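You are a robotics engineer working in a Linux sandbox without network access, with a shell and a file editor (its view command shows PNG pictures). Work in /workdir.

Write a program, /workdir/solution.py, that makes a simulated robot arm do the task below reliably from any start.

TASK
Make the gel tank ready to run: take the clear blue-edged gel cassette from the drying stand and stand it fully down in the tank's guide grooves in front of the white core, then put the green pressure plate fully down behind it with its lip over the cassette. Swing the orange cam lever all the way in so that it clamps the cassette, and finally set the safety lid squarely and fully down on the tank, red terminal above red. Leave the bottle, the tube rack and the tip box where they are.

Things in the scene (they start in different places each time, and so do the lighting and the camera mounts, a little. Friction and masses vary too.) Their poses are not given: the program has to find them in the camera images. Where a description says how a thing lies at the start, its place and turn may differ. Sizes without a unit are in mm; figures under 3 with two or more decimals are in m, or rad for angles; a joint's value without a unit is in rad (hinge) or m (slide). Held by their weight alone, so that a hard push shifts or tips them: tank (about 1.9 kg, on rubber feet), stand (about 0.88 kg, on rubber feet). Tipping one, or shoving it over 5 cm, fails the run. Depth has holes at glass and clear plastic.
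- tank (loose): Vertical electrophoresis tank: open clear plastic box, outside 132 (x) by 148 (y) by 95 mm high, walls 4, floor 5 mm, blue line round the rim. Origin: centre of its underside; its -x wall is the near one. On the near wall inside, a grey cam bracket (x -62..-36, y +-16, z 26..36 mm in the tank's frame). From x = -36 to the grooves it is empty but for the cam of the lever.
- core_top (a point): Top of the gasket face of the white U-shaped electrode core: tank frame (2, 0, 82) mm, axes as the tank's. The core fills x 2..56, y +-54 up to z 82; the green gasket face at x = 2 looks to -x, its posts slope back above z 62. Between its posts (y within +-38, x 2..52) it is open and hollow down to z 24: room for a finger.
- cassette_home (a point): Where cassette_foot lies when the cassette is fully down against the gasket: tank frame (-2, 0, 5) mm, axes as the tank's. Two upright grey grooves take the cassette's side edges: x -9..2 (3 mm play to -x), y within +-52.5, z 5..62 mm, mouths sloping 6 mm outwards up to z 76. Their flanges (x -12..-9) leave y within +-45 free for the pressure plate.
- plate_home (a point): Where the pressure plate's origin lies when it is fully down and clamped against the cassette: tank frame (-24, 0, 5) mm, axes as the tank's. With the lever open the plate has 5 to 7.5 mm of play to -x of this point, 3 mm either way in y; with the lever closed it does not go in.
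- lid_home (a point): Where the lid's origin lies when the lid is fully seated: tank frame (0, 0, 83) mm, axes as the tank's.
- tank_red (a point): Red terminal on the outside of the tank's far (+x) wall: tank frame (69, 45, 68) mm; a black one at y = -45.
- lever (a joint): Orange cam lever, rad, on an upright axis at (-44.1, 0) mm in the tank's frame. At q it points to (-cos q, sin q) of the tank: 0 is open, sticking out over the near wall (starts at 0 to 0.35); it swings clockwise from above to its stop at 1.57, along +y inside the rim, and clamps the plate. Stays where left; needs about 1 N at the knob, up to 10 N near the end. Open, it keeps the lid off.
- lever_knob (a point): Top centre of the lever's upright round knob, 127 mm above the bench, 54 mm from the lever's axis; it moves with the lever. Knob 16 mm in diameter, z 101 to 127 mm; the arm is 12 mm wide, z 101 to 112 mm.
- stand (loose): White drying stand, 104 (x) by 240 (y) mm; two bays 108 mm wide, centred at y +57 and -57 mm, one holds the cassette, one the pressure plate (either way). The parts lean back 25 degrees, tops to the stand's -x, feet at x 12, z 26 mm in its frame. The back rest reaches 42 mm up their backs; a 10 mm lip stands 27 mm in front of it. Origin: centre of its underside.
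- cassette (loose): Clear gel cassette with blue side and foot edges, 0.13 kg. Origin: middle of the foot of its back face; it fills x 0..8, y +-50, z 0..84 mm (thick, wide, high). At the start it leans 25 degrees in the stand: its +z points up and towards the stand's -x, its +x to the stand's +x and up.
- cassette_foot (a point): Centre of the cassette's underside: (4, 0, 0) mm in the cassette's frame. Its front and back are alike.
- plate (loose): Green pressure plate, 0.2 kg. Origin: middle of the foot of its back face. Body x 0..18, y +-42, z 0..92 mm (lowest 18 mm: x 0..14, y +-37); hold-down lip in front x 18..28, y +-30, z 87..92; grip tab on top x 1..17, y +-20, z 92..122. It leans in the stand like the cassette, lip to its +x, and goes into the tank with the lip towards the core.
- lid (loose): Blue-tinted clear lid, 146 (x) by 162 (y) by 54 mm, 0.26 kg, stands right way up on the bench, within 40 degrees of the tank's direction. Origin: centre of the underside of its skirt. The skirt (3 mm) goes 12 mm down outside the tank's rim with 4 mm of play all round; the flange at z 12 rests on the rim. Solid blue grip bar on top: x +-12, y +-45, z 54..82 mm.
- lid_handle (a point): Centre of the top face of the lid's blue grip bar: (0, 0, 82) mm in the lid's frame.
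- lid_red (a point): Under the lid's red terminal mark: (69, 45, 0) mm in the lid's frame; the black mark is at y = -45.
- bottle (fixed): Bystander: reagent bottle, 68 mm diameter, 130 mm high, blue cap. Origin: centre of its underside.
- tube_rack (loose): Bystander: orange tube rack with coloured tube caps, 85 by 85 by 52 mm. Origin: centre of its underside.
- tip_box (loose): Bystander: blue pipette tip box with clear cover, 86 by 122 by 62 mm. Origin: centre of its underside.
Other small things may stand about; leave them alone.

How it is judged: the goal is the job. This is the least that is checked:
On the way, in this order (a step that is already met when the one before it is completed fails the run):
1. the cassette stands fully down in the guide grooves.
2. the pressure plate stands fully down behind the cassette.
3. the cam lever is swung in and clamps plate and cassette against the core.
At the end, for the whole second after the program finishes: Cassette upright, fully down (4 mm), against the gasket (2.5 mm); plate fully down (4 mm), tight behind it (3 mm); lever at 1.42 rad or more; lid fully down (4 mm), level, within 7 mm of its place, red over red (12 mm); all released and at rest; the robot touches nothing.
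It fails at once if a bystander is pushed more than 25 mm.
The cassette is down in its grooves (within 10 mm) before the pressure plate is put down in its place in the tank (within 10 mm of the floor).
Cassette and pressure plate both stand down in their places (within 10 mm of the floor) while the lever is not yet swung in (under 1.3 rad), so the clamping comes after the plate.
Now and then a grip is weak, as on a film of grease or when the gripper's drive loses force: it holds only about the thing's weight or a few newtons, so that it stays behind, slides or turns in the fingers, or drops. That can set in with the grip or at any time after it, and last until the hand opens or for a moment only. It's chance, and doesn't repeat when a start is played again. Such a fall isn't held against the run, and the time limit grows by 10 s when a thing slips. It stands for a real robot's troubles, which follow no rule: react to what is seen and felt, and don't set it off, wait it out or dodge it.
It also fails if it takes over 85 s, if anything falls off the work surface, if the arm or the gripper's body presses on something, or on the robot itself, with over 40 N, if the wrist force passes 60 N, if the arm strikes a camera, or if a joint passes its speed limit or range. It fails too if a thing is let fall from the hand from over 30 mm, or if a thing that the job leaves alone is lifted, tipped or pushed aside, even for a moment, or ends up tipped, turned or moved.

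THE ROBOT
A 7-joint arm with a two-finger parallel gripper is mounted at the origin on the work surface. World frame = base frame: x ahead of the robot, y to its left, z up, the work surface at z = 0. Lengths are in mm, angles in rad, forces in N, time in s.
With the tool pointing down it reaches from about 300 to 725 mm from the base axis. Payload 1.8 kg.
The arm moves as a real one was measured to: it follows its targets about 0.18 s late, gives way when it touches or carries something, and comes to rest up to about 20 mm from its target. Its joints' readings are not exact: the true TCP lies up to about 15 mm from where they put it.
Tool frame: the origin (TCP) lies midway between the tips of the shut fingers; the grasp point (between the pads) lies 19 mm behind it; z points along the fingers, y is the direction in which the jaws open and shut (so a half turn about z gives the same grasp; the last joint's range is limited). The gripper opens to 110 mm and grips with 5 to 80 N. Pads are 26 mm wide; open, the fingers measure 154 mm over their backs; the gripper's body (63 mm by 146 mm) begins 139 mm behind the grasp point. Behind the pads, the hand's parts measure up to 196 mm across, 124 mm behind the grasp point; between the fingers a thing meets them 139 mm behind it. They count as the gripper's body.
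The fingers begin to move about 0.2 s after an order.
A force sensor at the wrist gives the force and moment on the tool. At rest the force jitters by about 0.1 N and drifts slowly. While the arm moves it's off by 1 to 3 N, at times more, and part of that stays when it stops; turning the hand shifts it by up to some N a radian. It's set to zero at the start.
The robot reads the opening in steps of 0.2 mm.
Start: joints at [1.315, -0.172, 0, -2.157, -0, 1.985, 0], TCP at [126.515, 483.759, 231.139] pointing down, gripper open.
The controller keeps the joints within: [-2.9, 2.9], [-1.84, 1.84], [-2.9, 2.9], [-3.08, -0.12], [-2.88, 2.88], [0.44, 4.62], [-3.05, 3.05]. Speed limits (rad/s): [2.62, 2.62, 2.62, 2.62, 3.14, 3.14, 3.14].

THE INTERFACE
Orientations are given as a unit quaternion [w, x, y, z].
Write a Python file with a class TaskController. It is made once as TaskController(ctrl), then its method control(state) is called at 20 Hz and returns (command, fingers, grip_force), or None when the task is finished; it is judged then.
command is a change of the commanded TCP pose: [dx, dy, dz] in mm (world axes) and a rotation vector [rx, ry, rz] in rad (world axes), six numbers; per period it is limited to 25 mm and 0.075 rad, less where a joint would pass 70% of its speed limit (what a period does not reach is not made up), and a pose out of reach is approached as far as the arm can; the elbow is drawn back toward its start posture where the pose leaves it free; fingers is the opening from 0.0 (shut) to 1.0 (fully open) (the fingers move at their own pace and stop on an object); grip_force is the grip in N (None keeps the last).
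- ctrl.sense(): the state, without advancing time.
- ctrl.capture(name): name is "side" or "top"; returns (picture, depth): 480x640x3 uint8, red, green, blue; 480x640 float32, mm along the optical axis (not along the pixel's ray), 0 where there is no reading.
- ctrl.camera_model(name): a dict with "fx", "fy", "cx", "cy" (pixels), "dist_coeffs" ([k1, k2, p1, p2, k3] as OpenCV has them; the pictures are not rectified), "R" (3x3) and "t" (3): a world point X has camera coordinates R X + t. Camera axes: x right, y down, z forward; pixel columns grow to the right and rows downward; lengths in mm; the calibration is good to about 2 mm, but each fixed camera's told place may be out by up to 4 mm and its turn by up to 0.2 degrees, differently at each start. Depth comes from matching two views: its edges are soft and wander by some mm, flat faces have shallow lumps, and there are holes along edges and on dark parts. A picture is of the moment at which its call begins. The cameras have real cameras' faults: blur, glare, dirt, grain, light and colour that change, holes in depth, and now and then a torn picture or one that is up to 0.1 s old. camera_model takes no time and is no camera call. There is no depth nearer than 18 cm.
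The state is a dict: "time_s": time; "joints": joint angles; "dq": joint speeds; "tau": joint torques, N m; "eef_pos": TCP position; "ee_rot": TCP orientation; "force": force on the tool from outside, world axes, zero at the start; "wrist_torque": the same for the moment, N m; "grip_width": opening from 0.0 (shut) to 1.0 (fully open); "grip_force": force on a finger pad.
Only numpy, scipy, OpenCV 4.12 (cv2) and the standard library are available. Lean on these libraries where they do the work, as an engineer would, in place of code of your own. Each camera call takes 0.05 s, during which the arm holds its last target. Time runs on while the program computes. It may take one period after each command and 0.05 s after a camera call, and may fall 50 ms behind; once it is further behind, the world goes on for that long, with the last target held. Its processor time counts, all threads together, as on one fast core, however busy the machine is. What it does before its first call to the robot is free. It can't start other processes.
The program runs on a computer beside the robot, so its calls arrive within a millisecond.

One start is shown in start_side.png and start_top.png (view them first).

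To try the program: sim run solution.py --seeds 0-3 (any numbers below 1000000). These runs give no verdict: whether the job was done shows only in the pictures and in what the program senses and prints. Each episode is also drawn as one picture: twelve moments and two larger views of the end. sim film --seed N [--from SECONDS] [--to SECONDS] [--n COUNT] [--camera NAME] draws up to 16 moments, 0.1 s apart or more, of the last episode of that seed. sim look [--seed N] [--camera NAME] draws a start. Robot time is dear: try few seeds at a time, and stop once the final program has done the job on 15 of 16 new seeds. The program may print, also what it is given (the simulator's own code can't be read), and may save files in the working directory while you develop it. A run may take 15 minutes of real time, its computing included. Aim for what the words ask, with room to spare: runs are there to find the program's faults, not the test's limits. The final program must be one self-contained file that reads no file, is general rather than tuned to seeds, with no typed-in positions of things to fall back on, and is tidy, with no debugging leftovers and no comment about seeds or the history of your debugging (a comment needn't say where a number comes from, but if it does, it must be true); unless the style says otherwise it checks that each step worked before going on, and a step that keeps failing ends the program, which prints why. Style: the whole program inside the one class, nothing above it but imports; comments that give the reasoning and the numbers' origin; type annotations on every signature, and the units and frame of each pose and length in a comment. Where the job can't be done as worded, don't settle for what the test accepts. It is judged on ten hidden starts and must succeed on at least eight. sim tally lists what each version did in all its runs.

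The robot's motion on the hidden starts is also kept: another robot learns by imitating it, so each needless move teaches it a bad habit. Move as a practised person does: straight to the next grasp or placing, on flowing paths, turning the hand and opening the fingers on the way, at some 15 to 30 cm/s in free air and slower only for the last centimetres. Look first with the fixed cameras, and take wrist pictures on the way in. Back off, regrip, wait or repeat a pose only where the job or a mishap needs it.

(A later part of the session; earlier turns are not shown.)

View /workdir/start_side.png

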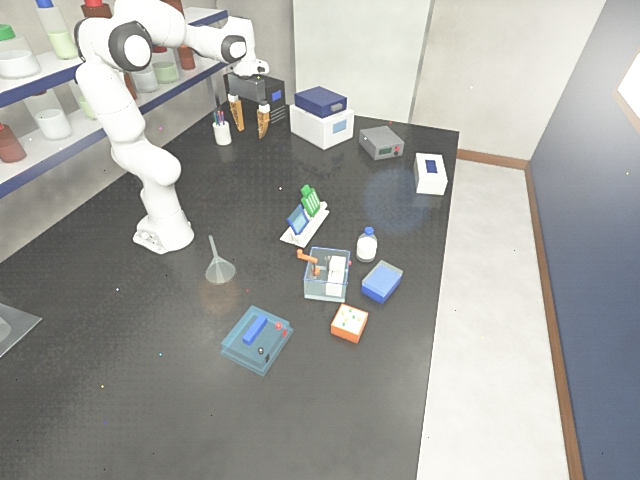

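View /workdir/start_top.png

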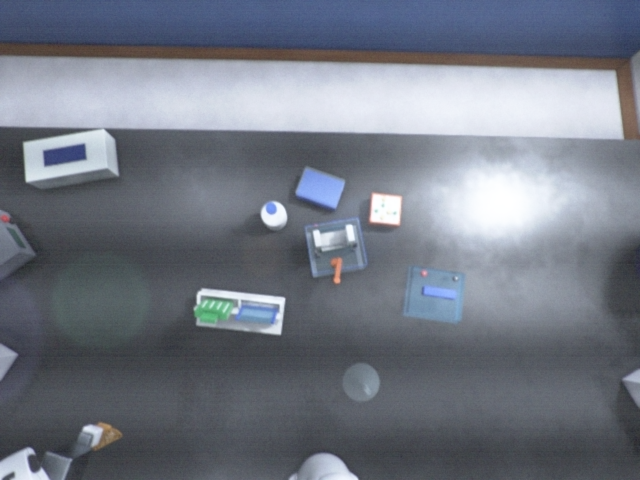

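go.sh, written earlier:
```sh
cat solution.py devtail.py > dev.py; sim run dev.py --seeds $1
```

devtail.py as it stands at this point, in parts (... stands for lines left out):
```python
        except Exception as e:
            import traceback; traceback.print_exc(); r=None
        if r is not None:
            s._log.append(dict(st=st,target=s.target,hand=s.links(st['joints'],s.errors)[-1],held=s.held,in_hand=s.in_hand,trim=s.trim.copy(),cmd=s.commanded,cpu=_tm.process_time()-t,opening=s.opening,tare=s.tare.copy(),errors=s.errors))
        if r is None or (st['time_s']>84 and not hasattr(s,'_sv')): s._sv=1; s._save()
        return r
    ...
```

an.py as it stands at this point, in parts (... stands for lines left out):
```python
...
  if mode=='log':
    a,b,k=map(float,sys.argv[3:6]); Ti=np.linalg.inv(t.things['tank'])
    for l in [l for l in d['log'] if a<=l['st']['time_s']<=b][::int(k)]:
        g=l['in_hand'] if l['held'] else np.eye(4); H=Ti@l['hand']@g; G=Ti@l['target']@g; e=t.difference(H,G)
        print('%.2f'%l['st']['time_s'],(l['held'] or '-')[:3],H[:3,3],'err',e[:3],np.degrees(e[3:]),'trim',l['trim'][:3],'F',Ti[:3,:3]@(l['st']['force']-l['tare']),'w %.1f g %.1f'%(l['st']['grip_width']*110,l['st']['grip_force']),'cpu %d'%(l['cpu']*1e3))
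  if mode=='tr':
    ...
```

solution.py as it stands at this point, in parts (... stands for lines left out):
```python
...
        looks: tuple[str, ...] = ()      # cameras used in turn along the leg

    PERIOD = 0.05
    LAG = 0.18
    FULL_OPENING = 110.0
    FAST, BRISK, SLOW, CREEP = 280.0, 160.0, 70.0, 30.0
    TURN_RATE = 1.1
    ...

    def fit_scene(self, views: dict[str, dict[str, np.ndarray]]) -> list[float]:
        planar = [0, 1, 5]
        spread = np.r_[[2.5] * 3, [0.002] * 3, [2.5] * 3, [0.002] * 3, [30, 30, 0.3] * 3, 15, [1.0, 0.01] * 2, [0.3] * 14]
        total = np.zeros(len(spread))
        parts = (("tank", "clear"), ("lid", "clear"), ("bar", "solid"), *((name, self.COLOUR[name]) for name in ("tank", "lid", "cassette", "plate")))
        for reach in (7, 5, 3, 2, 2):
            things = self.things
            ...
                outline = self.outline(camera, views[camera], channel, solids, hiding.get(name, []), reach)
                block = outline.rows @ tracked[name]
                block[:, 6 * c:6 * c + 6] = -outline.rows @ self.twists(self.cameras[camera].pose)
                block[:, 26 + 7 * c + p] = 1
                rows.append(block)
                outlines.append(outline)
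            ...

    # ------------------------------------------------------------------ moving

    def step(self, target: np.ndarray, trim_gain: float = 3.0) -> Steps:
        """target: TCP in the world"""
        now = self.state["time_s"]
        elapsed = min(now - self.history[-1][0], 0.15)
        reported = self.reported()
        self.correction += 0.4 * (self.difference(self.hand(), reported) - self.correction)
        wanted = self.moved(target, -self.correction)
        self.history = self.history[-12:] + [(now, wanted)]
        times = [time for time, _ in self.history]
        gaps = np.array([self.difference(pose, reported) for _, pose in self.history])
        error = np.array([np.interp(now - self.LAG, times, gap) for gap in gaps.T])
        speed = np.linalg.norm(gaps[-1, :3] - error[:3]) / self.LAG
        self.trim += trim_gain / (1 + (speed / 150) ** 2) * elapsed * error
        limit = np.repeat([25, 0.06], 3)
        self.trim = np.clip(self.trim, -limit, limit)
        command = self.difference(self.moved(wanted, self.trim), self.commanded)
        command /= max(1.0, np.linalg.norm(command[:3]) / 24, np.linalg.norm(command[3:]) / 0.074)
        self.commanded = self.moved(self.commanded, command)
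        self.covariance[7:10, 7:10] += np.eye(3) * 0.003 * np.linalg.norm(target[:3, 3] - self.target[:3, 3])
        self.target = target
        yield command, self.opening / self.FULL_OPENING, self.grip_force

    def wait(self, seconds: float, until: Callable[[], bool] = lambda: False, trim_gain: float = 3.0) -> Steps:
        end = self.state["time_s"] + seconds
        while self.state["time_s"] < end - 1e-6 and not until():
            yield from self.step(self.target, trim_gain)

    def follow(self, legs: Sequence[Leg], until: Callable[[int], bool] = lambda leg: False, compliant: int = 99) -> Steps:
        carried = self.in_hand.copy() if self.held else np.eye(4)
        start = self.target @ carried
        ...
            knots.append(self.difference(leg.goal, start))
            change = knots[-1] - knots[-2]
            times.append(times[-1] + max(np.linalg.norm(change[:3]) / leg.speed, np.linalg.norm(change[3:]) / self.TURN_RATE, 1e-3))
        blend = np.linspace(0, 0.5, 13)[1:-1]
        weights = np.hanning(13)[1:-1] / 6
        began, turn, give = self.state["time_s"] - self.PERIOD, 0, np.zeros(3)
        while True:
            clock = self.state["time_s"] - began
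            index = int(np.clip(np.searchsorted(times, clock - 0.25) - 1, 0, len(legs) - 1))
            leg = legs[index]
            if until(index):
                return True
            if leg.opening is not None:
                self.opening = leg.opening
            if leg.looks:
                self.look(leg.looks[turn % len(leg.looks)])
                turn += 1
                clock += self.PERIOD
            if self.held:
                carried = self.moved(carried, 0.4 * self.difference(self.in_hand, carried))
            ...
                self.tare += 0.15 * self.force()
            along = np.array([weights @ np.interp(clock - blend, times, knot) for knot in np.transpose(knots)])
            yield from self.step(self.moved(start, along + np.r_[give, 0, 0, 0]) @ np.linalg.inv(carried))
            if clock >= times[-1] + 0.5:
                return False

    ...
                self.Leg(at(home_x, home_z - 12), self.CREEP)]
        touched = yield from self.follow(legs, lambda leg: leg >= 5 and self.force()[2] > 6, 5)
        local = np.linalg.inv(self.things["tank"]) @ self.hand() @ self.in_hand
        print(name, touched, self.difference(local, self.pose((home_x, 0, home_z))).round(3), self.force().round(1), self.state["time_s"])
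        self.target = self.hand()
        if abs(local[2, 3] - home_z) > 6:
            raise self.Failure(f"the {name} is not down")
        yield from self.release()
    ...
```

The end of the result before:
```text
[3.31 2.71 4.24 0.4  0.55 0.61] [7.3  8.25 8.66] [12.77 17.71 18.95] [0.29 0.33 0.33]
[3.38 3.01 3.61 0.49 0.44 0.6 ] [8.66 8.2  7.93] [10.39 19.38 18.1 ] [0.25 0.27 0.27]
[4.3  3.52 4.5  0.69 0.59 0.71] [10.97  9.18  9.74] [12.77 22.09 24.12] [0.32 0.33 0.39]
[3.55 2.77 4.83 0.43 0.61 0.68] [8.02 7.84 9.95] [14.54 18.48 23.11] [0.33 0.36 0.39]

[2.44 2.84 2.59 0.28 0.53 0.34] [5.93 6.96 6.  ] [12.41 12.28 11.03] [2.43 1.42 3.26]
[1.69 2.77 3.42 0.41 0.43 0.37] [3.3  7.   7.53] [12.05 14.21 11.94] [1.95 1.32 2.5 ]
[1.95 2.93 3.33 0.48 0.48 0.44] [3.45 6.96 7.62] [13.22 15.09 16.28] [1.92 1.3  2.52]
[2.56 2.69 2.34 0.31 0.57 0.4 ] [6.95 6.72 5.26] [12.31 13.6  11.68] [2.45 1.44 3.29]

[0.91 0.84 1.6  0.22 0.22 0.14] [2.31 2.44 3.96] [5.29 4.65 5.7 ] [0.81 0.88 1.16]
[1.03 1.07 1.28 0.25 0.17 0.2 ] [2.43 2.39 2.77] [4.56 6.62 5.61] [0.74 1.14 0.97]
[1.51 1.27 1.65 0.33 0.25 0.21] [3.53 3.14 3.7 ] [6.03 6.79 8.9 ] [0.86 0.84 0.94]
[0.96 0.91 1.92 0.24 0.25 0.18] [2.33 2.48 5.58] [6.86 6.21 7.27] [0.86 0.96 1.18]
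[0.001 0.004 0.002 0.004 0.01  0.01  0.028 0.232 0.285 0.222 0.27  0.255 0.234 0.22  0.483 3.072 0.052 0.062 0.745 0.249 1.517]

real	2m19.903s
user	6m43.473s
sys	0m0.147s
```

```bash
cd /workdir; python3 - <<'E'
s=open('solution.py').read()
a=s.index("    def step("); b=s.index("    def wait(")
s=s[:a]+'''    def step(self, target: np.ndarray, trim_gain: float = 3.0) -> Steps:
        """target: TCP in the world"""
        now = self.state["time_s"]
        elapsed = min(now - self.history[-1][0], 0.15)
        reported = self.reported()
        frames = self.links(self.state["joints"], self.errors)
        self.correction += 0.3 * (self.difference(frames[7], reported) - self.correction)
        wanted = self.moved(target, -self.correction)
        self.history = self.history[-10:] + [(now, wanted)]
        times = [time for time, _ in self.history]
        gaps = np.array([self.difference(pose, reported) for _, pose in self.history])
        ages = np.array([0, 0.1, self.LAG - 0.05, self.LAG, self.LAG + 0.05])
        latest, recent, after, error, before = np.transpose([np.interp(now - ages, times, gap) for gap in gaps.T])
        jacobian = self.arm_twists(frames)[:, :7]
        jacobian[:3] += np.cross(jacobian[3:].T, frames[7][:3, 3]).T
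        rates = np.linalg.pinv(jacobian) @ (latest - recent) / 0.1
        lead = jacobian @ (self.JOINT_PLAY * np.tanh(rates / 0.06) + (self.JOINT_LAG - self.LAG) * rates)
        damping = 0.05 * ((after - before) / 0.1 - jacobian @ self.state["dq"])
        limit = np.repeat([40, 0.08], 3)
        self.trim = np.clip(self.trim + trim_gain * elapsed * error, -limit, limit)
        command = self.difference(self.moved(wanted, lead + 0.45 * error + damping + self.trim), self.commanded)
        command /= max(1.0, np.linalg.norm(command[:3]) / 24, np.linalg.norm(command[3:]) / 0.074)
        self.commanded = self.moved(self.commanded, command)
        self.covariance[7:10, 7:10] += np.eye(3) * 0.003 * np.linalg.norm(target[:3, 3] - self.target[:3, 3])
        self.target, self.error = target, error
        yield command, self.opening / self.FULL_OPENING, self.grip_force

'''+s[b:]
s=s.replace("    LAG = 0.18\n","""    LAG = 0.25
    JOINT_LAG = np.array([0.23, 0.285, 0.22, 0.27, 0.255, 0.235, 0.22])
    JOINT_PLAY = np.array([0.001, 0.004, 0.002, 0.004, 0.010, 0.010, 0.025])
    BLEND = 0.6
""")
s=s.replace("np.linspace(0, 0.5, 13)","np.linspace(0, self.BLEND, 13)").replace("clock - 0.25)","clock - self.BLEND / 2)").replace("times[-1] + 0.5:","times[-1] + self.BLEND:")
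s=s.replace('''            if leg.looks:
                self.look(leg.looks[turn % len(leg.looks)])
                turn += 1
''','''            if leg.looks and clock > looked + 0.12:
                self.look(leg.looks[turn % len(leg.looks)])
                turn, looked = turn + 1, clock + self.PERIOD
''').replace("        began, turn, give = self.state[\"time_s\"] - self.PERIOD, 0, np.zeros(3)","        began, turn, looked, give = self.state[\"time_s\"] - self.PERIOD, 0, -1.0, np.zeros(3)")
s=s.replace('for name in ("tank", "lid", "cassette", "plate")))','for name in ("lid", "cassette", "plate")))').replace("[0.3] * 14","[0.4] * 12").replace("26 + 7 * c","26 + 6 * c")
s=s.replace("self.difference(local, self.pose((home_x, 0, home_z))).round(3)","(self.difference(local, self.pose((home_x, 0, home_z)))*[1,1,1,57,57,57]).round(1)").replace("home_z) > 6:","home_z) > 8:")
open('solution.py','w').write(s)
s=open('devtail.py').read()
s=s.replace("errors=s.errors))","errors=s.errors,error=s.error))",1) if 0 else s.replace("tare=s.tare.copy(),errors=s.errors","tare=s.tare.copy(),errors=s.errors,error=s.error")
open('devtail.py','w').write(s)
s=open('an.py').read()
s=s.replace("e=t.difference(H,G)","e=np.r_[Ti[:3,:3]@-l['error'][:3],Ti[:3,:3]@-l['error'][3:]]")
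open('an.py','w').write(s)
E
sh go.sh 0-2
```

```text
seed 0: ran (21.53 s, 0.23 s of it while the program computed)
  peaks (forces smoothed over 0.04 s; joint_speed as a share of its limit): {'wrist_N': 6.98, 'joint_speed': 0.39}
  printed:
    cassette True [-0.5  0.2 -3.2  0.  -0.  -0. ] [-4.3 -1.1 13.6] 10.75
    plate True [-0.4 -0.7 44.7 -0.1  0.1 -0.1] [-0.7 -1.4  6.4] 20.15
    Stopped: the plate is not down
    tag 266285 t=20.1
seed 1: ran (39.9 s, 0.2 s of it while the program computed)
  peaks (forces smoothed over 0.04 s; joint_speed as a share of its limit): {'wrist_N': 12.29, 'joint_speed': 0.36}
  printed:
    cassette True [ 1.1  0.   2.3  0.1 -0.1 -0. ] [-2.5 -1.1  7. ] 12.45
    plate True [ 2.4 -0.3 -3.  -0.2 -0.3  0. ] [-1.2  0.2  6.5] 23.65
    lid True [ 0.6 -0.3  1.1  0.  -0.1  0.1] [-1.9 -0.3  7.4] 37.1
    tag 486377 t=38.5
seed 2: ran (36.98 s, 0.18 s of it while the program computed)
  peaks (forces smoothed over 0.04 s; joint_speed as a share of its limit): {'wrist_N': 10.6, 'joint_speed': 0.51}
  printed:
    cassette True [ 1.2  1.1  0.4  0.1 -0.2 -0. ] [-1.9  0.1  7.6] 10.4333
    plate False [ 1.4  0.5 -5.4 -0.  -0.2  0. ] [-1.   0.1  5.9] 20.8833
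    lid True [ 0.8  0.8  1.5  0.2 -0.1  0. ] [-2.   0.1  7.6] 34.1833
    tag 502277 t=35.6
seed 0 drawn, picture: /workdir/pics/film_21_0.png
seed 1 drawn, picture: /workdir/pics/film_21_1.png
seed 2 drawn, picture: /workdir/pics/film_21_2.png
3 run
```

View /workdir/pics/film_21_1.png

```bash
cd /workdir; python3 an.py 266285 log 8 11.5 2;python3 an.py 266285 log 18.5 21 2; echo; python3 an.py 502277 log 18.3 36 3
```

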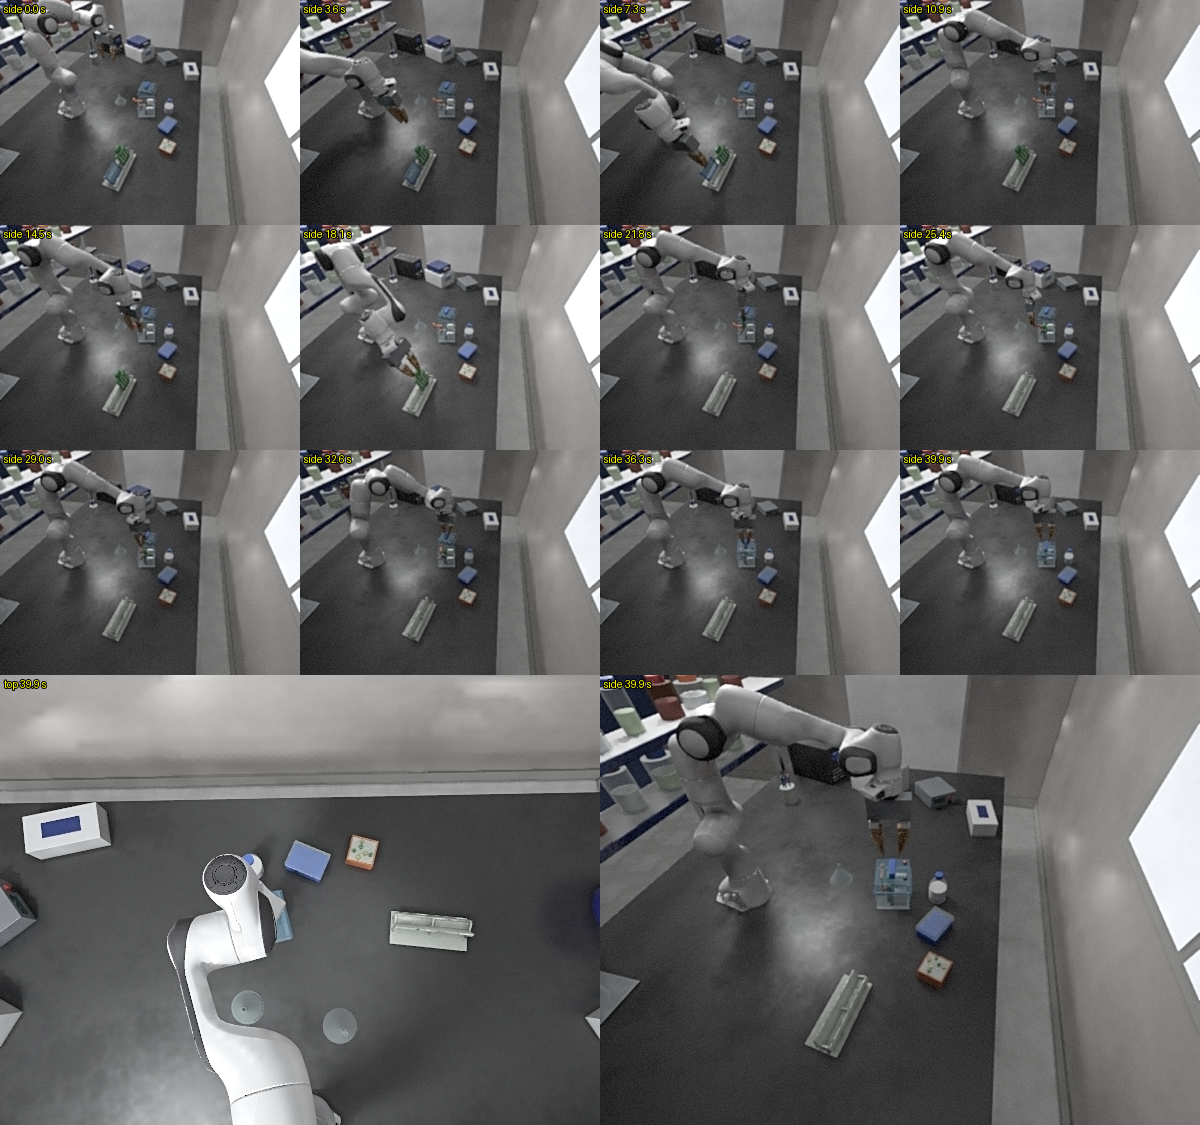

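```text
8.05 cas [ -3.1  -3.6 136.1] err [ 3.6 -1.1 -2.6] [-0.5 -0.6  0.4] trim [ 5.8 -0.3  6.6] F [-0.1  1.  -1. ] w 5.7 g 40.0 cpu 0
8.15 cas [ -5.5   2.7 131.9] err [ 2.6  2.4 -3.7] [-0.6 -0.3  0.4] trim [ 4.9 -0.6  7.7] F [-0.2  0.1 -0.3] w 5.7 g 40.0 cpu 13
8.30 cas [ -6.1   0.1 127.8] err [ 2.2 -0.  -0.7] [-0.9  0.1  0.2] trim [ 3.8 -0.8  8.1] F [ 0.6 -0.6 -0.1] w 5.7 g 40.0 cpu 0
8.45 cas [ -6.9  -2.5 124.4] err [ 1.6 -2.6  4.5] [-0.8  0.4 -0.4] trim [3.3 0.4 6.7] F [-0.  -0.7  0.2] w 5.7 g 40.0 cpu 0
8.55 cas [ -8.   -1.7 119.9] err [ 0.9 -2.4  3.8] [-0.6  0.4 -0.6] trim [3.2 1.2 5.5] F [ 0.2 -0.6 -0. ] w 5.7 g 40.0 cpu 14
8.70 cas [ -8.1  -0.2 110.2] err [ 0.3 -0.6  1.5] [-0.4  0.2 -0.6] trim [3.  1.7 4.2] F [ 0.1 -0.3  0.2] w 5.7 g 40.0 cpu 1
8.85 cas [ -9.3   0.3 100.3] err [-0.7 -0.1  0.6] [-0.3  0.2 -0.4] trim [3.3 1.7 4. ] F [-0.6  0.2 -1. ] w 5.7 g 40.0 cpu 0
8.95 cas [-9.2 -0.3 95.4] err [-0.7 -0.5 -0.7] [-0.2  0.2 -0.3] trim [3.5 1.7 4.2] F [-0.9 -0.7 -0.5] w 5.7 g 40.0 cpu 0
9.05 cas [-8.2 -0.6 90.6] err [-0.2 -0.6  0.6] [-0.1  0.1 -0.2] trim [3.7 1.9 3.8] F [-0.3 -0.7  0.1] w 5.7 g 40.0 cpu 1
9.15 cas [-7.9 -0.5 85.2] err [-0.2 -0.4 -1.1] [-0.   0.  -0.2] trim [3.7 2.  4.1] F [ 0.3 -0.  -0. ] w 5.7 g 40.0 cpu 1
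9.25 cas [-8.7 -0.6 79.7] err [-0.9 -0.4 -1.7] [-0.1  0.1 -0.1] trim [4.  2.1 4.5] F [-0.2 -0.1 -0.2] w 5.7 g 40.0 cpu 0
9.35 cas [-8.6 -0.4 74.9] err [-0.9 -0.1 -1.5] [-0.   0.1 -0.1] trim [4.3 2.1 5. ] F [ 0.2  0.  -0.3] w 5.7 g 40.0 cpu 1
9.45 cas [-8.2 -0.  70. ] err [-0.6  0.2 -1.1] [ 0.   0.1 -0. ] trim [4.4 2.  5.4] F [-0.   0.1  0.3] w 5.7 g 40.0 cpu 0
9.55 cas [-8.2 -0.1 64.4] err [-0.7  0.1 -0.9] [0.  0.1 0. ] trim [4.6 1.9 5.6] F [ 0.1  0.  -0.2] w 5.7 g 40.0 cpu 0
9.65 cas [-8.2 -0.3 58.1] err [-0.8 -0.  -0.9] [0.  0.1 0. ] trim [4.8 1.9 5.9] F [ 0.5 -0.5  0.2] w 5.7 g 40.0 cpu 0
9.75 cas [-8.  -0.3 51.2] err [-0.7 -0.  -0.9] [0.  0.1 0.1] trim [5.1 1.8 6.2] F [-0.1 -0.4 -0.1] w 5.7 g 40.0 cpu 0
9.85 cas [-7.7 -0.4 44.2] err [-0.6 -0.  -0.9] [0.  0.1 0.1] trim [5.2 1.8 6.4] F [-0.1 -0.   0.2] w 5.7 g 40.0 cpu 0
9.95 cas [-7.3 -0.4 37.3] err [-0.5 -0.  -0.9] [-0.   0.1  0.1] trim [5.4 1.7 6.7] F [-0.4  0.2 -0.5] w 5.7 g 40.0 cpu 0
10.05 cas [-7.  -0.4 30.5] err [-0.3  0.  -0.7] [-0.   0.1  0.1] trim [5.5 1.7 6.9] F [-0.3  0.5 -0.5] w 5.7 g 40.0 cpu 0
10.15 cas [-6.9 -0.4 24. ] err [-0.4 -0.  -0.3] [-0.   0.1  0. ] trim [5.6 1.7 7.1] F [-0.4  0.5 -0.7] w 5.7 g 40.0 cpu 0
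10.25 cas [-6.8 -0.4 18.2] err [-0.5 -0.   0.2] [-0.   0.1  0. ] trim [5.8 1.7 7. ] F [-1.4 -0.1 -0.1] w 5.7 g 40.0 cpu 0
10.35 cas [-6.8 -0.3 13.5] err [-0.6  0.   0.6] [-0.   0.1  0. ] trim [6.  1.6 6.9] F [-0.7 -0.5 -0.5] w 5.7 g 40.0 cpu 0
10.45 cas [-6.8 -0.2  9.9] err [-0.7  0.1  1. ] [-0.   0.1 -0. ] trim [6.1 1.5 6.6] F [-1.2  0.3 -0.4] w 5.7 g 40.0 cpu 0
10.55 cas [-6.8 -0.1  7.1] err [-0.7  0.2  1.4] [-0.   0.1 -0. ] trim [6.3 1.4 6.2] F [-0.9 -0.   0.3] w 5.7 g 40.0 cpu 0
10.65 cas [-6.8 -0.1  4.4] err [-0.7  0.1  1.6] [-0.  0. -0.] trim [6.5 1.3 5.8] F [-0.8 -0.3  0.5] w 5.7 g 40.0 cpu 0
10.75 - [-2.5 -2.8 65.9] err [-0.4  0.3  2. ] [ 0. -0. -0.] trim [6.6 1.3 5.5] F [-3.8 -2.2 13.6] w 5.7 g 40.0 cpu 1
10.85 - [-2.4 -2.8 66. ] err [-0.4  0.3  4.9] [ 0. -0.  0.] trim [6.6 1.3 5.5] F [-3.3 -0.9  5.4] w 5.7 g 40.0 cpu 0
10.95 - [-2.4 -2.8 66.1] err [-0.4  0.3  7.1] [ 0.1 -0.   0. ] trim [6.6 1.3 5.5] F [-2.7 -0.7  2.4] w 5.7 g 40.0 cpu 1
11.05 - [-1.4 -2.5 66.3] err [1.1 0.3 0.4] [ 0.1 -0.2  0. ] trim [6.5 1.3 5.4] F [0.3 0.2 1. ] w 14.4 g 0.0 cpu 1
11.15 - [-0.9 -2.7 66.4] err [1.6 0.2 0.6] [ 0.2 -0.2 -0. ] trim [6.  1.3 5.3] F [-0.1 -0.   0.5] w 15.9 g 0.0 cpu 1
11.25 - [-1.  -2.6 66.4] err [1.6 0.2 0.5] [ 0.2 -0.2 -0. ] trim [5.5 1.4 5.1] F [-0.1 -0.1  0.5] w 15.9 g 0.0 cpu 1
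11.35 - [-1.1 -2.3 66.5] err [1.5 0.5 0.5] [ 0.2 -0.2  0. ] trim [5.  1.4 5. ] F [-0.3 -0.1  0.1] w 15.9 g 0.0 cpu 0
11.45 - [-0.4 -1.6 67.9] err [2.1 1.2 0.4] [ 0.3 -0.3  0. ] trim [4.4 1.2 4.9] F [-0.2 -0.2 -0.9] w 15.9 g 0.0 cpu 0
18.50 pla [-24.3  -1.5 136.6] err [ 2.1  1.5 -3.7] [ 0.3 -0.2 -0.2] trim [ 5.7 -3.2  8.5] F [ 0.3 -0.  -0.2] w 37.6 g 40.0 cpu 0
18.65 pla [-27.    1.  131.6] err [ 0.7  1.8 -1.4] [0.  0.2 0.1] trim [ 5.  -4.   9.4] F [-0.2 -0.2 -0.9] w 37.6 g 40.0 cpu 0
18.75 pla [-27.3  -0.4 129.9] err [ 0.8 -0.4  0.2] [-0.1  0.4  0.1] trim [ 4.7 -4.   9.6] F [ 0.3 -0.8  0.2] w 37.6 g 40.0 cpu 15
18.90 pla [-28.   -1.7 126.6] err [ 0.4 -1.6  3.9] [-0.2  0.7  0.2] trim [ 4.6 -3.2  7.8] F [ 0.4 -0.4  0.4] w 37.6 g 40.0 cpu 0
19.00 pla [-27.   -0.9 121.5] err [ 0.9 -0.8  6.1] [-0.1  0.6  0.2] trim [ 4.5 -2.9  6.2] F [ 0.2 -1.2  0. ] w 37.6 g 40.0 cpu 1
19.10 pla [-26.2   0.1 114.2] err [1.2 0.3 1.4] [-0.1  0.4  0.2] trim [ 4.2 -2.8  5.4] F [ 0.2 -0.4  0.3] w 37.6 g 40.0 cpu 0
19.20 pla [-27.7  -0.  106.5] err [-0.4  0.4 -1.4] [-0.1  0.4  0.2] trim [ 4.1 -2.9  5.7] F [-0.4 -0.5 -0.1] w 37.6 g 40.0 cpu 1
19.30 pla [-28.7  -0.5 100.8] err [-1.3  0.  -2.1] [-0.1  0.5  0.2] trim [ 4.5 -3.1  6.3] F [-0.6 -0.5 -0.4] w 37.6 g 40.0 cpu 0
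19.40 pla [-27.6  -0.7  96.6] err [-0.6 -0.3 -1.3] [-0.1  0.3  0.2] trim [ 4.7 -3.1  6.7] F [ 0.2 -0.7 -0.7] w 37.6 g 40.0 cpu 0
19.50 pla [-27.   -0.9  92.3] err [-0.3 -0.5 -0.5] [-0.1  0.1  0.1] trim [ 4.9 -3.   7. ] F [ 0.2 -0.3  0.2] w 37.6 g 40.0 cpu 0
19.60 pla [-27.2  -1.   87.1] err [-0.5 -0.6 -0.4] [-0.1  0.1  0.1] trim [ 5.  -2.8  7.1] F [ 0.4 -0.  -0.3] w 37.6 g 40.0 cpu 1
19.70 pla [-27.3  -0.9  81. ] err [-0.7 -0.5 -0.6] [-0.1  0.1  0. ] trim [ 5.3 -2.7  7.2] F [ 0.2 -0.5 -0.5] w 37.6 g 40.0 cpu 0
19.80 pla [-27.3  -0.8  74.1] err [-0.7 -0.4 -0.9] [-0.1  0.1 -0. ] trim [ 5.5 -2.7  7.5] F [-0.3 -0.1 -0.1] w 37.6 g 40.0 cpu 0
19.90 pla [-27.3  -0.8  67. ] err [-0.6 -0.4 -1.1] [-0.1  0.1 -0. ] trim [ 5.7 -2.6  7.8] F [-0.6 -0.9 -0.1] w 37.6 g 40.0 cpu 0
20.00 pla [-27.1  -0.8  60. ] err [-0.5 -0.4 -1.1] [-0.1  0.1 -0. ] trim [ 5.9 -2.5  8.1] F [ 0.4 -0.2 -0.4] w 37.6 g 40.0 cpu 1
20.10 pla [-27.   -0.8  53.1] err [-0.4 -0.3 -1. ] [-0.1  0.1 -0. ] trim [ 6.  -2.4  8.4] F [ 0.6 -1.  -0.3] w 37.6 g 40.0 cpu 1

18.33 pla [-27.9  -2.2 125.1] err [ 0.3 -1.7  3.2] [-0.1  0.7 -0.1] trim [ 5.1 -3.3  8.8] F [ 0.1 -0.7  0.2] w 37.6 g 39.9 cpu 0
18.48 pla [-25.9   0.2 116.2] err [1.4 0.4 1.8] [0.  0.4 0.2] trim [ 4.6 -3.   7.1] F [ 0.5  0.3 -0.2] w 37.6 g 39.9 cpu 0
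18.63 pla [-27.4   0.3 105.6] err [-0.1  0.6 -1.4] [-0.   0.4  0.3] trim [ 4.3 -3.3  7.3] F [-0.1 -0.1 -0.8] w 37.6 g 39.9 cpu 0
18.78 pla [-27.   -0.2  98.5] err [-0.  0. -1.] [-0.   0.3  0.3] trim [ 4.4 -3.4  7.9] F [ 0.4  0.1 -0.1] w 37.6 g 39.9 cpu 0
18.93 pla [-26.8  -0.5  91.8] err [-0.1 -0.3 -0. ] [-0.   0.1  0.2] trim [ 4.4 -3.3  8.1] F [-0.  -0.2  0.1] w 37.6 g 39.9 cpu 0
19.08 pla [-27.1  -0.6  83.3] err [-0.6 -0.3 -0.1] [-0.1  0.1  0.1] trim [ 4.7 -3.2  8.1] F [-0.1 -0.7 -0.4] w 37.6 g 39.9 cpu 0
19.23 pla [-27.2  -0.6  72.9] err [-0.7 -0.4 -0.8] [-0.1  0.1  0. ] trim [ 5.  -3.1  8.3] F [ 0.  -0.9  0. ] w 37.6 g 39.9 cpu 0
19.38 pla [-27.1  -0.6  62.1] err [-0.5 -0.4 -1.2] [-0.1  0.1 -0. ] trim [ 5.3 -3.   8.8] F [ 0.2 -0.2 -0.9] w 37.6 g 39.9 cpu 0
19.53 pla [-26.9  -0.4  51.7] err [-0.4 -0.3 -1. ] [-0.   0.1 -0. ] trim [ 5.5 -2.9  9.3] F [ 0.2 -0.5 -0.3] w 37.6 g 39.9 cpu 0
19.68 pla [-26.8  -0.4  41.6] err [-0.3 -0.2 -0.6] [-0.  0. -0.] trim [ 5.6 -2.8  9.6] F [ 0.1 -0.8 -0.3] w 37.6 g 39.9 cpu 0
19.83 pla [-26.7  -0.3  31.5] err [-0.3 -0.2 -0.2] [-0.  0. -0.] trim [ 5.8 -2.8  9.7] F [-0.  -0.8 -0.2] w 37.6 g 39.9 cpu 0
19.98 pla [-26.6  -0.1  21.7] err [-0.2 -0.   0.2] [-0. -0. -0.] trim [ 5.9 -2.8  9.7] F [-0.1 -0.8 -0.5] w 37.6 g 39.9 cpu 0
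20.13 pla [-26.1   0.2  13.9] err [0.3 0.3 0.7] [ 0. -0.  0.] trim [ 5.8 -2.8  9.5] F [ 0.  -0.4 -0.5] w 37.6 g 39.9 cpu 0
20.28 pla [-25.6   0.5   9. ] err [0.6 0.4 1.5] [ 0.1 -0.1  0. ] trim [ 5.5 -3.   8.9] F [-0.1 -0.4 -0.6] w 37.6 g 39.9 cpu 0
20.43 pla [-25.7   0.4   5. ] err [0.6 0.4 2. ] [ 0.1 -0.1  0. ] trim [ 5.2 -3.1  8.1] F [-0.2 -0.4  0. ] w 37.6 g 39.9 cpu 0
20.58 pla [-26.    0.2   0.4] err [0.3 0.2 1.8] [ 0.  -0.1  0. ] trim [ 5.  -3.1  7.2] F [-0.1 -0.3 -0.7] w 37.6 g 39.9 cpu 0
20.73 pla [-25.1   0.5  -0.3] err [1.  0.5 4.8] [ 0.  -0.2  0. ] trim [ 4.5 -3.3  5.5] F [-1.  -0.5  5. ] w 37.6 g 39.9 cpu 0
20.88 - [-12.9   0.6 100.4] err [1.  0.5 6.5] [-0.  -0.2  0. ] trim [ 4.2 -3.4  3.8] F [-1.  -0.1  5.9] w 37.6 g 39.9 cpu 0
21.03 - [-12.9   0.6 100.5] err [1.  0.6 6.8] [-0.1 -0.3 -0. ] trim [ 4.2 -3.4  3.8] F [-0.8 -0.2  2.4] w 37.6 g 39.9 cpu 0
21.18 - [-12.7   0.5 100.5] err [ 0.2 -0.   0.1] [-0.1 -0.1 -0.1] trim [ 4.2 -3.4  3.7] F [-0.2 -0.2  2.1] w 49.5 g 0.0 cpu 0
21.33 - [-12.6   0.1 100.4] err [ 0.3 -0.4  0.1] [-0.1 -0.1 -0.1] trim [ 4.1 -3.2  3.7] F [-0.1 -0.2  1.4] w 52.0 g 0.0 cpu 0
21.48 - [-12.5   0.  100.4] err [ 0.4 -0.5 -0. ] [-0.1 -0.1 -0.1] trim [ 4.  -2.9  3.7] F [-0.1 -0.2  0.6] w 52.0 g 0.0 cpu 0
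21.63 - [-10.4   0.7 104. ] err [ 2.5  0.2 -0. ] [-0.1 -0.5 -0.1] trim [ 3.4 -2.7  3.7] F [-0.7 -0.  -0.5] w 52.0 g 0.0 cpu 0
21.78 - [ -7.    1.6 118.8] err [6.  1.  0.9] [ 0.  -1.  -0.1] trim [ 0.9 -2.6  3.4] F [ 0.7 -0.4 -0.1] w 52.0 g 0.0 cpu 0
21.93 - [-13.8  -1.  138.1] err [ 2.4 -1.6  1. ] [-0.4 -0.6 -0. ] trim [-0.7 -2.   3. ] F [ 0.1 -0.4  0.4] w 52.0 g 0.0 cpu 0
22.08 - [-23.    0.1 152. ] err [ 6.4 -0.4  4. ] [-0.3 -0.8 -0.2] trim [-2.5 -1.   1.7] F [0.9 0.2 1.2] w 41.8 g 0.0 cpu 0
22.23 - [-46.4   0.9 153.1] err [4.9 0.7 3.1] [-0.3 -0.1 -0.3] trim [-5.3 -0.8 -0. ] F [-0.2 -0.4 -0.5] w 40.1 g 0.0 cpu 0
22.38 - [-75.   -0.8 149.4] err [-0.4 -0.7 -0.2] [-0.5  0.7 -0.2] trim [-5.7 -0.6 -0.4] F [-0.2 -0.1  0.2] w 40.1 g 0.0 cpu 0
22.53 - [-92.6  -1.9 144.1] err [-1.1 -1.8 -1.5] [-0.5  0.5  0.2] trim [-5.2 -0.1  0.2] F [-0.6 -0.   0. ] w 40.1 g 0.0 cpu 0
22.68 - [-101.7   -3.7  131.6] err [-4.1 -3.7 -3.9] [-0.5  0.5  0.4] trim [-3.6  1.   1.5] F [-0.3  0.5 -0.5] w 40.1 g 0.0 cpu 0
22.83 - [-103.4   -4.3  119.3] err [-5.4 -4.4 -3. ] [-0.4  0.2  0.4] trim [-0.9  2.4  3.2] F [-0.6 -0.  -1. ] w 40.1 g 0.0 cpu 0
22.98 - [-101.1   -2.4  111.9] err [-3.1 -2.7  0.1] [-0.2 -0.   0.4] trim [1.2 3.6 3.6] F [ 0.2  0.3 -0.3] w 40.1 g 0.0 cpu 0
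23.13 - [-99.5  -1.  108.8] err [-1.5 -1.4  1.3] [-0.  -0.1  0.4] trim [2.1 4.2 3.1] F [0.1 0.1 0.2] w 40.1 g 0.0 cpu 0
23.28 - [-99.7  -0.7 108.6] err [-1.6 -1.2  1.6] [-0.  -0.1  0.3] trim [2.9 4.6 2.4] F [0.  0.1 0.6] w 40.1 g 0.0 cpu 1
23.43 - [-99.9   0.1 108.7] err [-1.8 -0.5  1.7] [ 0.1 -0.1  0.1] trim [3.2 4.7 2.1] F [-0.9  3.9 -0.2] w 14.4 g 4.0 cpu 0
23.58 - [-99.9   1.  108.6] err [-1.8  0.5  1.6] [ 0.2 -0.1  0. ] trim [3.9 4.3 1.4] F [-0.5  0.4  1. ] w 13.2 g 15.0 cpu 0
23.73 - [-99.9   1.  108.6] err [-1.8  0.5  1.6] [ 0.2 -0.1 -0.4] trim [4.7 3.9 0.7] F [0.  0.3 0.6] w 13.2 g 15.0 cpu 0
23.88 - [-100.     1.5  108.6] err [-1.9  0.4  1.6] [ 0.2 -0.1 -1.2] trim [ 5.5  3.5 -0.1] F [0.  0.1 0.5] w 13.2 g 15.0 cpu 0
24.03 - [-99.7   4.9 108.6] err [-1.9  0.4  1.6] [ 0.3 -0.1 -0.9] trim [ 6.3  3.1 -0.8] F [-1.5 -0.5  1.2] w 13.2 g 15.0 cpu 0
24.18 - [-98.7  11.8 108.6] err [-2.   0.4  1.6] [ 0.3 -0.1 -0. ] trim [ 7.2  2.8 -1.5] F [-1.4  0.3  2.1] w 13.2 g 15.0 cpu 0
24.33 - [-96.3  20.6 108.6] err [-1.9  1.3  1.6] [ 0.4 -0.2  0.3] trim [ 7.9  2.2 -2.2] F [-2.  -0.5  2.2] w 13.2 g 15.0 cpu 1
24.48 - [-92.5  28.7 108.6] err [-1.6  2.   1.6] [ 0.4 -0.1  0.2] trim [ 8.5  1.2 -2.9] F [-0.8  0.3  2.2] w 13.2 g 15.0 cpu 0
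24.63 - [-87.5  36.2 108.6] err [-1.2  2.7  1.6] [ 0.5 -0.   0.1] trim [ 8.9 -0.  -3.7] F [-0.3  0.2  0.5] w 13.2 g 15.0 cpu 1
24.78 - [-81.5  42.7 108.6] err [-0.8  3.2  1.6] [0.5 0.1 0. ] trim [ 9.  -1.5 -4.4] F [0.1 1.2 0.9] w 13.2 g 15.0 cpu 0
24.93 - [-74.8  48.  108.6] err [-0.3  3.5  1.6] [0.4 0.  0.2] trim [ 8.9 -3.  -5.1] F [-0.2  0.9  0.7] w 13.2 g 15.0 cpu 0
25.08 - [-68.5  51.7 108.6] err [0.2 3.6 1.6] [ 0.4 -0.   0.1] trim [ 8.6 -4.5 -5.8] F [ 0.2 -0.1  0.4] w 13.2 g 15.0 cpu 0
25.23 - [-63.4  53.8 108.6] err [0.6 3.6 1.6] [ 0.3 -0.  -0.2] trim [ 8.  -6.1 -6.5] F [0.7 0.5 0.7] w 13.2 g 15.0 cpu 0
25.38 - [-58.9  55.3 108.6] err [0.8 3.6 1.6] [ 0.4 -0.1 -0.3] trim [ 7.3 -7.6 -7.3] F [-0.1  0.3  0.6] w 13.2 g 15.0 cpu 0
25.53 - [-54.7  56.2 108.6] err [0.6 3.4 1.6] [ 0.3 -0.1 -0.3] trim [ 6.7 -9.1 -8. ] F [-0.1  0.7  0.8] w 13.2 g 15.0 cpu 0
25.68 - [-50.4  56.9 108.6] err [0.5 3.3 1.6] [ 0.3 -0.1 -0.1] trim [  6.2 -10.5  -8.7] F [0.2 1.  1. ] w 13.2 g 15.1 cpu 0
25.83 - [-46.4  57.2 108.6] err [0.5 3.3 1.6] [ 0.3 -0.1  0.1] trim [  5.7 -11.9  -9.4] F [0.2 0.7 0.4] w 13.2 g 15.1 cpu 0
25.98 - [-43.8  57.2 108.6] err [0.9 3.1 1.6] [ 0.3 -0.2  0.1] trim [  5.1 -13.2 -10.2] F [0.2 0.7 0.5] w 13.2 g 15.1 cpu 0
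26.13 - [-43.8  57.1 108.6] err [0.4 3.1 1.6] [ 0.3 -0.1  0.4] trim [  4.6 -14.5 -10.9] F [0.  1.4 0.7] w 13.2 g 15.1 cpu 0
26.28 - [-43.8  57.1 108.6] err [0.4 3.1 1.6] [ 0.3 -0.1  0.4] trim [  4.1 -15.9 -11.6] F [-0.1  1.8  0.7] w 13.2 g 15.1 cpu 0
26.43 - [-43.8  57.  108.6] err [0.4 3.  1.6] [ 0.3 -0.1  0.3] trim [  4.1 -15.9 -11.6] F [-0.1  1.9  1.2] w 13.2 g 15.1 cpu 0
26.58 - [-43.5  55.4 107.7] err [0.7 1.4 0.8] [ 0.  -0.1  0.4] trim [  4.1 -15.9 -11.6] F [ 2.7 -1.9 -7.1] w 20.9 g 0.0 cpu 0
26.73 - [-42.4  44.5  98.4] err [ 1.6 -9.5 -8.6] [-1.   0.5  0.1] trim [  4.  -12.9  -9.2] F [ 2.  -2.3 -5.6] w 27.6 g 0.0 cpu 0
26.88 - [-43.2  43.7  95.3] err [  0.8 -10.3 -11.6] [-1.1  0.8  0. ] trim [ 4.6 -8.1 -4.1] F [ 0.8 -1.4 -3.3] w 27.9 g 0.0 cpu 0
27.03 - [-39.5  48.4 100.9] err [ 4.7 -5.6 -7.7] [-0.8  0.2  0.3] trim [ 3.9 -4.6  0.1] F [ 0.5 -0.1 -2.2] w 28.1 g 0.0 cpu 0
27.18 - [-37.3  50.9 115.8] err [ 6.9 -3.1 -2.9] [-0.7 -0.3  0.4] trim [ 1.3 -2.4  2.1] F [ 0.5 -0.5 -1.6] w 28.1 g 0.1 cpu 0
27.33 - [-37.6  52.2 140.1] err [ 6.8 -2.2  1.1] [-0.6 -0.6 -0.2] trim [-1.5 -0.7  2.1] F [-0.  -0.6  0.2] w 28.1 g 0.0 cpu 0
27.48 - [-43.1  58.7 161.9] err [ 3.7 -2.2  3. ] [-0.5 -0.6 -0.7] trim [-3.5  0.7  0.9] F [ 1.  -1.2  0.8] w 28.1 g 0.0 cpu 0
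27.63 - [-55.5  79.6 168.5] err [ 0.1 -4.7  0.1] [-0.4 -0.2 -0.5] trim [-3.7  2.5  0.3] F [ 0.4 -1.3 -0.8] w 53.5 g 0.0 cpu 0
27.78 - [-71.7 116.9 167.8] err [-2.4 -4.3 -1.8] [-0.2 -0.2 -0.2] trim [-2.6  4.5  0.9] F [ 0.4 -0.5  0. ] w 56.0 g 0.0 cpu 0
27.93 - [-87.3 160.1 165.9] err [-3.7  0.4 -2.9] [ 0.1 -0.2  0. ] trim [-0.9  4.7  2.1] F [-1.   1.4 -0.1] w 56.0 g 0.0 cpu 0
28.08 - [-99.6 189.8 157.8] err [-5.6  1.2 -4.4] [0.1 0.4 0. ] trim [1.  3.6 3.8] F [-0.5  1.2  1. ] w 56.0 g 0.0 cpu 0
28.28 - [-105.9  199.6  134.4] err [-7.3 -0.9 -4.5] [-0.4  1.4  0.2] trim [5.7 3.2 6.8] F [ 0.2 -0.6 -0.3] w 56.0 g 0.0 cpu 0
28.48 - [-97.2 204.9 118.1] err [ 0.6  4.1 -0.6] [ 0.3  0.9 -0.1] trim [6.4 1.4 7.2] F [0.6 0.9 0.1] w 56.0 g 0.0 cpu 0
28.68 - [-96.5 202.7 105.6] err [1.2 1.6 1.2] [0.2 0.6 0.1] trim [5.2 0.  6.4] F [ 0.6 -0.1 -0. ] w 56.0 g 0.0 cpu 0
28.83 - [-96.8 201.7  95.6] err [0.6 0.7 3.5] [0.2 0.3 0.2] trim [ 4.9 -0.3  4.8] F [-0.1  0.   0.4] w 56.0 g 0.0 cpu 0
28.98 - [-97.6 200.9  82.6] err [-0.5  0.  -0.9] [0.1 0.2 0.3] trim [ 4.8 -0.4  4.8] F [ 0.1 -0.1  0.1] w 56.0 g 0.0 cpu 0
29.13 - [-97.5 200.7  71.4] err [-0.6 -0.2 -1.7] [0.  0.2 0.2] trim [ 5.2 -0.4  5.6] F [ 0.1 -0.1 -0.2] w 56.0 g 0.0 cpu 0
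29.28 - [-96.7 201.4  64.4] err [0.3 0.5 0.2] [0.1 0.  0.1] trim [ 5.1 -0.5  5.8] F [-0.3  0.1 -0.5] w 56.0 g 0.0 cpu 0
29.43 - [-96.4 201.5  62. ] err [0.6 0.6 2.3] [ 0.1 -0.   0.1] trim [ 4.8 -0.7  5. ] F [-0.2  0.1 -0.1] w 56.0 g 0.0 cpu 0
29.58 - [-96.3 201.4  61.9] err [0.7 0.4 2.9] [ 0.  -0.1  0.1] trim [ 4.5 -0.9  3.8] F [-0.3  0.   0.3] w 56.0 g 0.0 cpu 0
29.73 - [-96.3 201.1  61.7] err [0.8 0.1 2.7] [-0.  -0.1  0.1] trim [ 4.3 -0.9  2.9] F [-0.3  0.1  0.3] w 47.0 g 0.0 cpu 0
29.88 lid [-95.8 201.    0. ] err [1.  0.  2.4] [-0.1 -0.2  0.1] trim [ 4.  -0.9  2.2] F [-0.7 -0.4  2.1] w 21.7 g 39.9 cpu 0
30.03 lid [-95.7 200.9  -0. ] err [1.  0.  2.4] [-0.1 -0.2  0.1] trim [ 3.5 -0.8  1.1] F [-0.7 -0.3  2. ] w 21.7 g 39.9 cpu 0
30.18 lid [-95.7 200.9   0. ] err [1.  0.  2.1] [-0.1 -0.3  0.1] trim [ 3.1 -0.7  0.1] F [-0.3  0.3  0.4] w 21.7 g 39.9 cpu 0
30.33 lid [-95.5 200.8   0.2] err [ 1.2 -0.  -1.4] [-0.2 -0.3  0.1] trim [ 2.6 -0.6  0. ] F [ 0.3  0.  -3.5] w 21.7 g 39.9 cpu 0
30.53 lid [-92.8 201.3   7.7] err [ 3.3 -0.1 -8.1] [ 0.  -0.6  0. ] trim [ 1.1 -0.3  3.9] F [ 0.3  0.5 -3.1] w 21.7 g 39.9 cpu 0
30.73 lid [-93.6 198.7  30.6] err [ 2.5 -1.5 -5.9] [-0.3 -0.6 -0.1] trim [-0.6  0.6  8. ] F [-0.  -0.2 -0.2] w 21.7 g 39.9 cpu 0
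30.88 lid [-94.7 199.9  50.2] err [ 1.7 -0.6 -3.6] [-0.1 -0.5 -0.2] trim [-1.4  1.3  8.7] F [ 0.5  0.  -0.9] w 21.7 g 39.9 cpu 1
31.03 lid [-95.3 201.   70. ] err [1.4 0.1 3.9] [-0.  -0.4 -0.4] trim [-2.   1.5  7.7] F [ 0.1  0.1 -0.8] w 21.7 g 39.9 cpu 0
31.18 lid [-94.5 201.8  92.3] err [2.1 0.7 4. ] [ 0.1 -0.5 -0.5] trim [-2.9  1.4  5.8] F [ 0.1 -0.2 -0.3] w 21.7 g 39.9 cpu 0
31.33 lid [-95.6 201.1 114.9] err [1.2 0.  2.7] [-0.1 -0.3 -0.6] trim [-3.6  1.4  4.4] F [ 0.5 -0.4  0.5] w 21.7 g 39.9 cpu 0
31.48 lid [-95.9 199.3 136.9] err [ 0.6 -0.9  1.3] [-0.1 -0.2 -0.2] trim [-3.9  1.7  3.6] F [-0.6  1.3 -0.1] w 21.7 g 39.9 cpu 0
31.63 lid [-94.1 188.1 151.3] err [-2.4 -1.5 -1.7] [-0.3  0.1  0.1] trim [-3.3  2.2  3.8] F [-0.9 -0.   0.1] w 21.7 g 39.9 cpu 0
31.78 lid [-79.5 165.5 157.8] err [-1.5  3.2 -1.7] [-0.3  0.1  0.2] trim [-2.2  1.5  4.8] F [-0.1  0.6  0.5] w 21.7 g 39.9 cpu 1
31.93 lid [-56.  126.9 158.9] err [ 3.6  1.4 -1.1] [-0.3  0.1  0.1] trim [-3.4  0.3  5.3] F [ 0.5 -0.  -0.8] w 21.7 g 39.9 cpu 0
32.08 lid [-37.1  82.4 157.4] err [ 4.1 -5.1 -2.6] [-0.5  0.4 -0.1] trim [-5.   2.2  6.3] F [ 0.7 -1.5 -0.8] w 21.7 g 39.9 cpu 0
32.28 lid [-17.7  36.1 157.8] err [-0.8 -2.8 -2.1] [-0.5  0.5 -0.1] trim [-5.   4.7  7.7] F [ 0.9 -1.   0.5] w 21.7 g 39.9 cpu 0
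32.48 lid [ -6.6   5.9 155.4] err [-5.4  0.6  0. ] [-0.2  0.7 -0.2] trim [-2.6  4.1  8.2] F [ 0.2 -1.4  0.2] w 21.7 g 39.9 cpu 0
32.68 lid [ -3.   -1.9 148. ] err [-3.4 -3.4  1.6] [ 0.3  0.4 -0.5] trim [0.  5.6 7.8] F [-0.2 -0.2 -0.3] w 21.7 g 39.9 cpu 0
32.88 lid [ -4.4   3.2 137.4] err [-4.1  2.   0.9] [0.5 0.4 0.1] trim [2.3 4.9 7.4] F [-0.9  0.7 -0.8] w 21.7 g 39.9 cpu 0
33.08 lid [ -3.    4.1 126.3] err [-2.7  3.2 -0. ] [0.5 0.3 0.1] trim [3.9 2.8 7.6] F [-0.3  0.1 -0.5] w 21.7 g 39.9 cpu 0
33.28 lid [ -2.1   4.1 116.3] err [-1.9  3.4  0.1] [ 0.5  0.3 -0. ] trim [4.7 0.6 7.9] F [ 0.1  0.6 -0.8] w 21.7 g 39.9 cpu 0
33.43 lid [ -1.8   3.6 109.1] err [-1.6  3.   1.7] [ 0.5  0.2 -0. ] trim [ 5.1 -1.   7.9] F [0.2 0.4 0.2] w 21.7 g 39.9 cpu 0
33.58 lid [ -1.1   2.4 100.4] err [-1.   2.  -1.6] [ 0.4  0.1 -0.1] trim [ 5.4 -2.1  8.3] F [-0.1  0.4 -0. ] w 21.7 g 39.9 cpu 0
33.73 lid [-1.1  0.7 91.9] err [-1.   0.6 -1.9] [ 0.2  0.2 -0.1] trim [ 5.8 -2.7  9.2] F [ 0.2 -0.1 -0.6] w 21.7 g 39.9 cpu 0
33.88 lid [-0.   0.6 86.9] err [-0.   0.6 -0.6] [ 0.1  0.  -0. ] trim [ 5.9 -3.   9.6] F [-0.4  0.1 -0.2] w 21.7 g 39.9 cpu 0
34.03 lid [ 0.6  0.7 84.6] err [0.5 0.7 1.9] [ 0.1 -0.1  0. ] trim [ 5.7 -3.2  9.3] F [0.1 0.4 1.4] w 21.7 g 39.9 cpu 0
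34.18 - [  0.6  -1.3 145.2] err [0.7 0.7 6.2] [ 0.2 -0.1  0. ] trim [ 5.5 -3.4  8.1] F [-2.  -0.3  7.6] w 21.7 g 39.9 cpu 1
34.33 - [  0.8  -1.2 145.4] err [ 0.9  0.8 10.6] [ 0.2 -0.2  0. ] trim [ 5.5 -3.4  8.1] F [0.1 0.2 0.9] w 21.7 g 39.9 cpu 0
34.48 - [  1.3  -1.2 145.6] err [0.7 0.2 0.3] [ 0.  -0.1  0. ] trim [ 5.5 -3.4  8.1] F [0.1 0.2 2.7] w 43.1 g 0.0 cpu 0
34.63 - [  1.6  -1.  146.5] err [1.  0.4 1.3] [ 0.1 -0.2  0. ] trim [ 5.1 -3.4  7.7] F [-0.1  0.4  1.9] w 49.8 g 0.0 cpu 0
34.78 - [  1.6  -0.9 146.6] err [1.  0.4 1.4] [ 0.1 -0.2  0.1] trim [ 4.6 -3.5  7.1] F [ 0.  -0.2  1.1] w 50.0 g 0.0 cpu 0
34.93 - [  2.5  -0.6 148.2] err [1.9 0.7 1.4] [ 0.2 -0.4  0.1] trim [ 3.9 -3.6  6.5] F [-0.4  0.  -0. ] w 50.0 g 0.0 cpu 0
35.08 - [  5.7   0.7 159.5] err [5.2 1.9 2.5] [ 0.3 -0.9  0.1] trim [ 1.9 -3.9  5.5] F [ 0.1  0.  -0.2] w 50.0 g 0.0 cpu 1
35.23 - [  5.    0.6 181.5] err [4.4 1.7 4.1] [ 0.3 -0.8  0.1] trim [-0.4 -4.3  3.9] F [ 0.8 -0.3  0.9] w 50.0 g 0.0 cpu 1
35.38 - [  2.9  -0.  204.9] err [2.3 1.1 4.9] [ 0.3 -0.6  0.1] trim [-1.9 -4.6  1.8] F [-0.7  0.9  2.2] w 50.0 g 0.0 cpu 0
35.53 - [ -0.3  -1.2 217.3] err [-0.9 -0.   2.1] [ 0.2 -0.2  0.1] trim [-2.  -4.7  0.3] F [-0.5  0.2  0.9] w 50.0 g 0.0 cpu 0
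```

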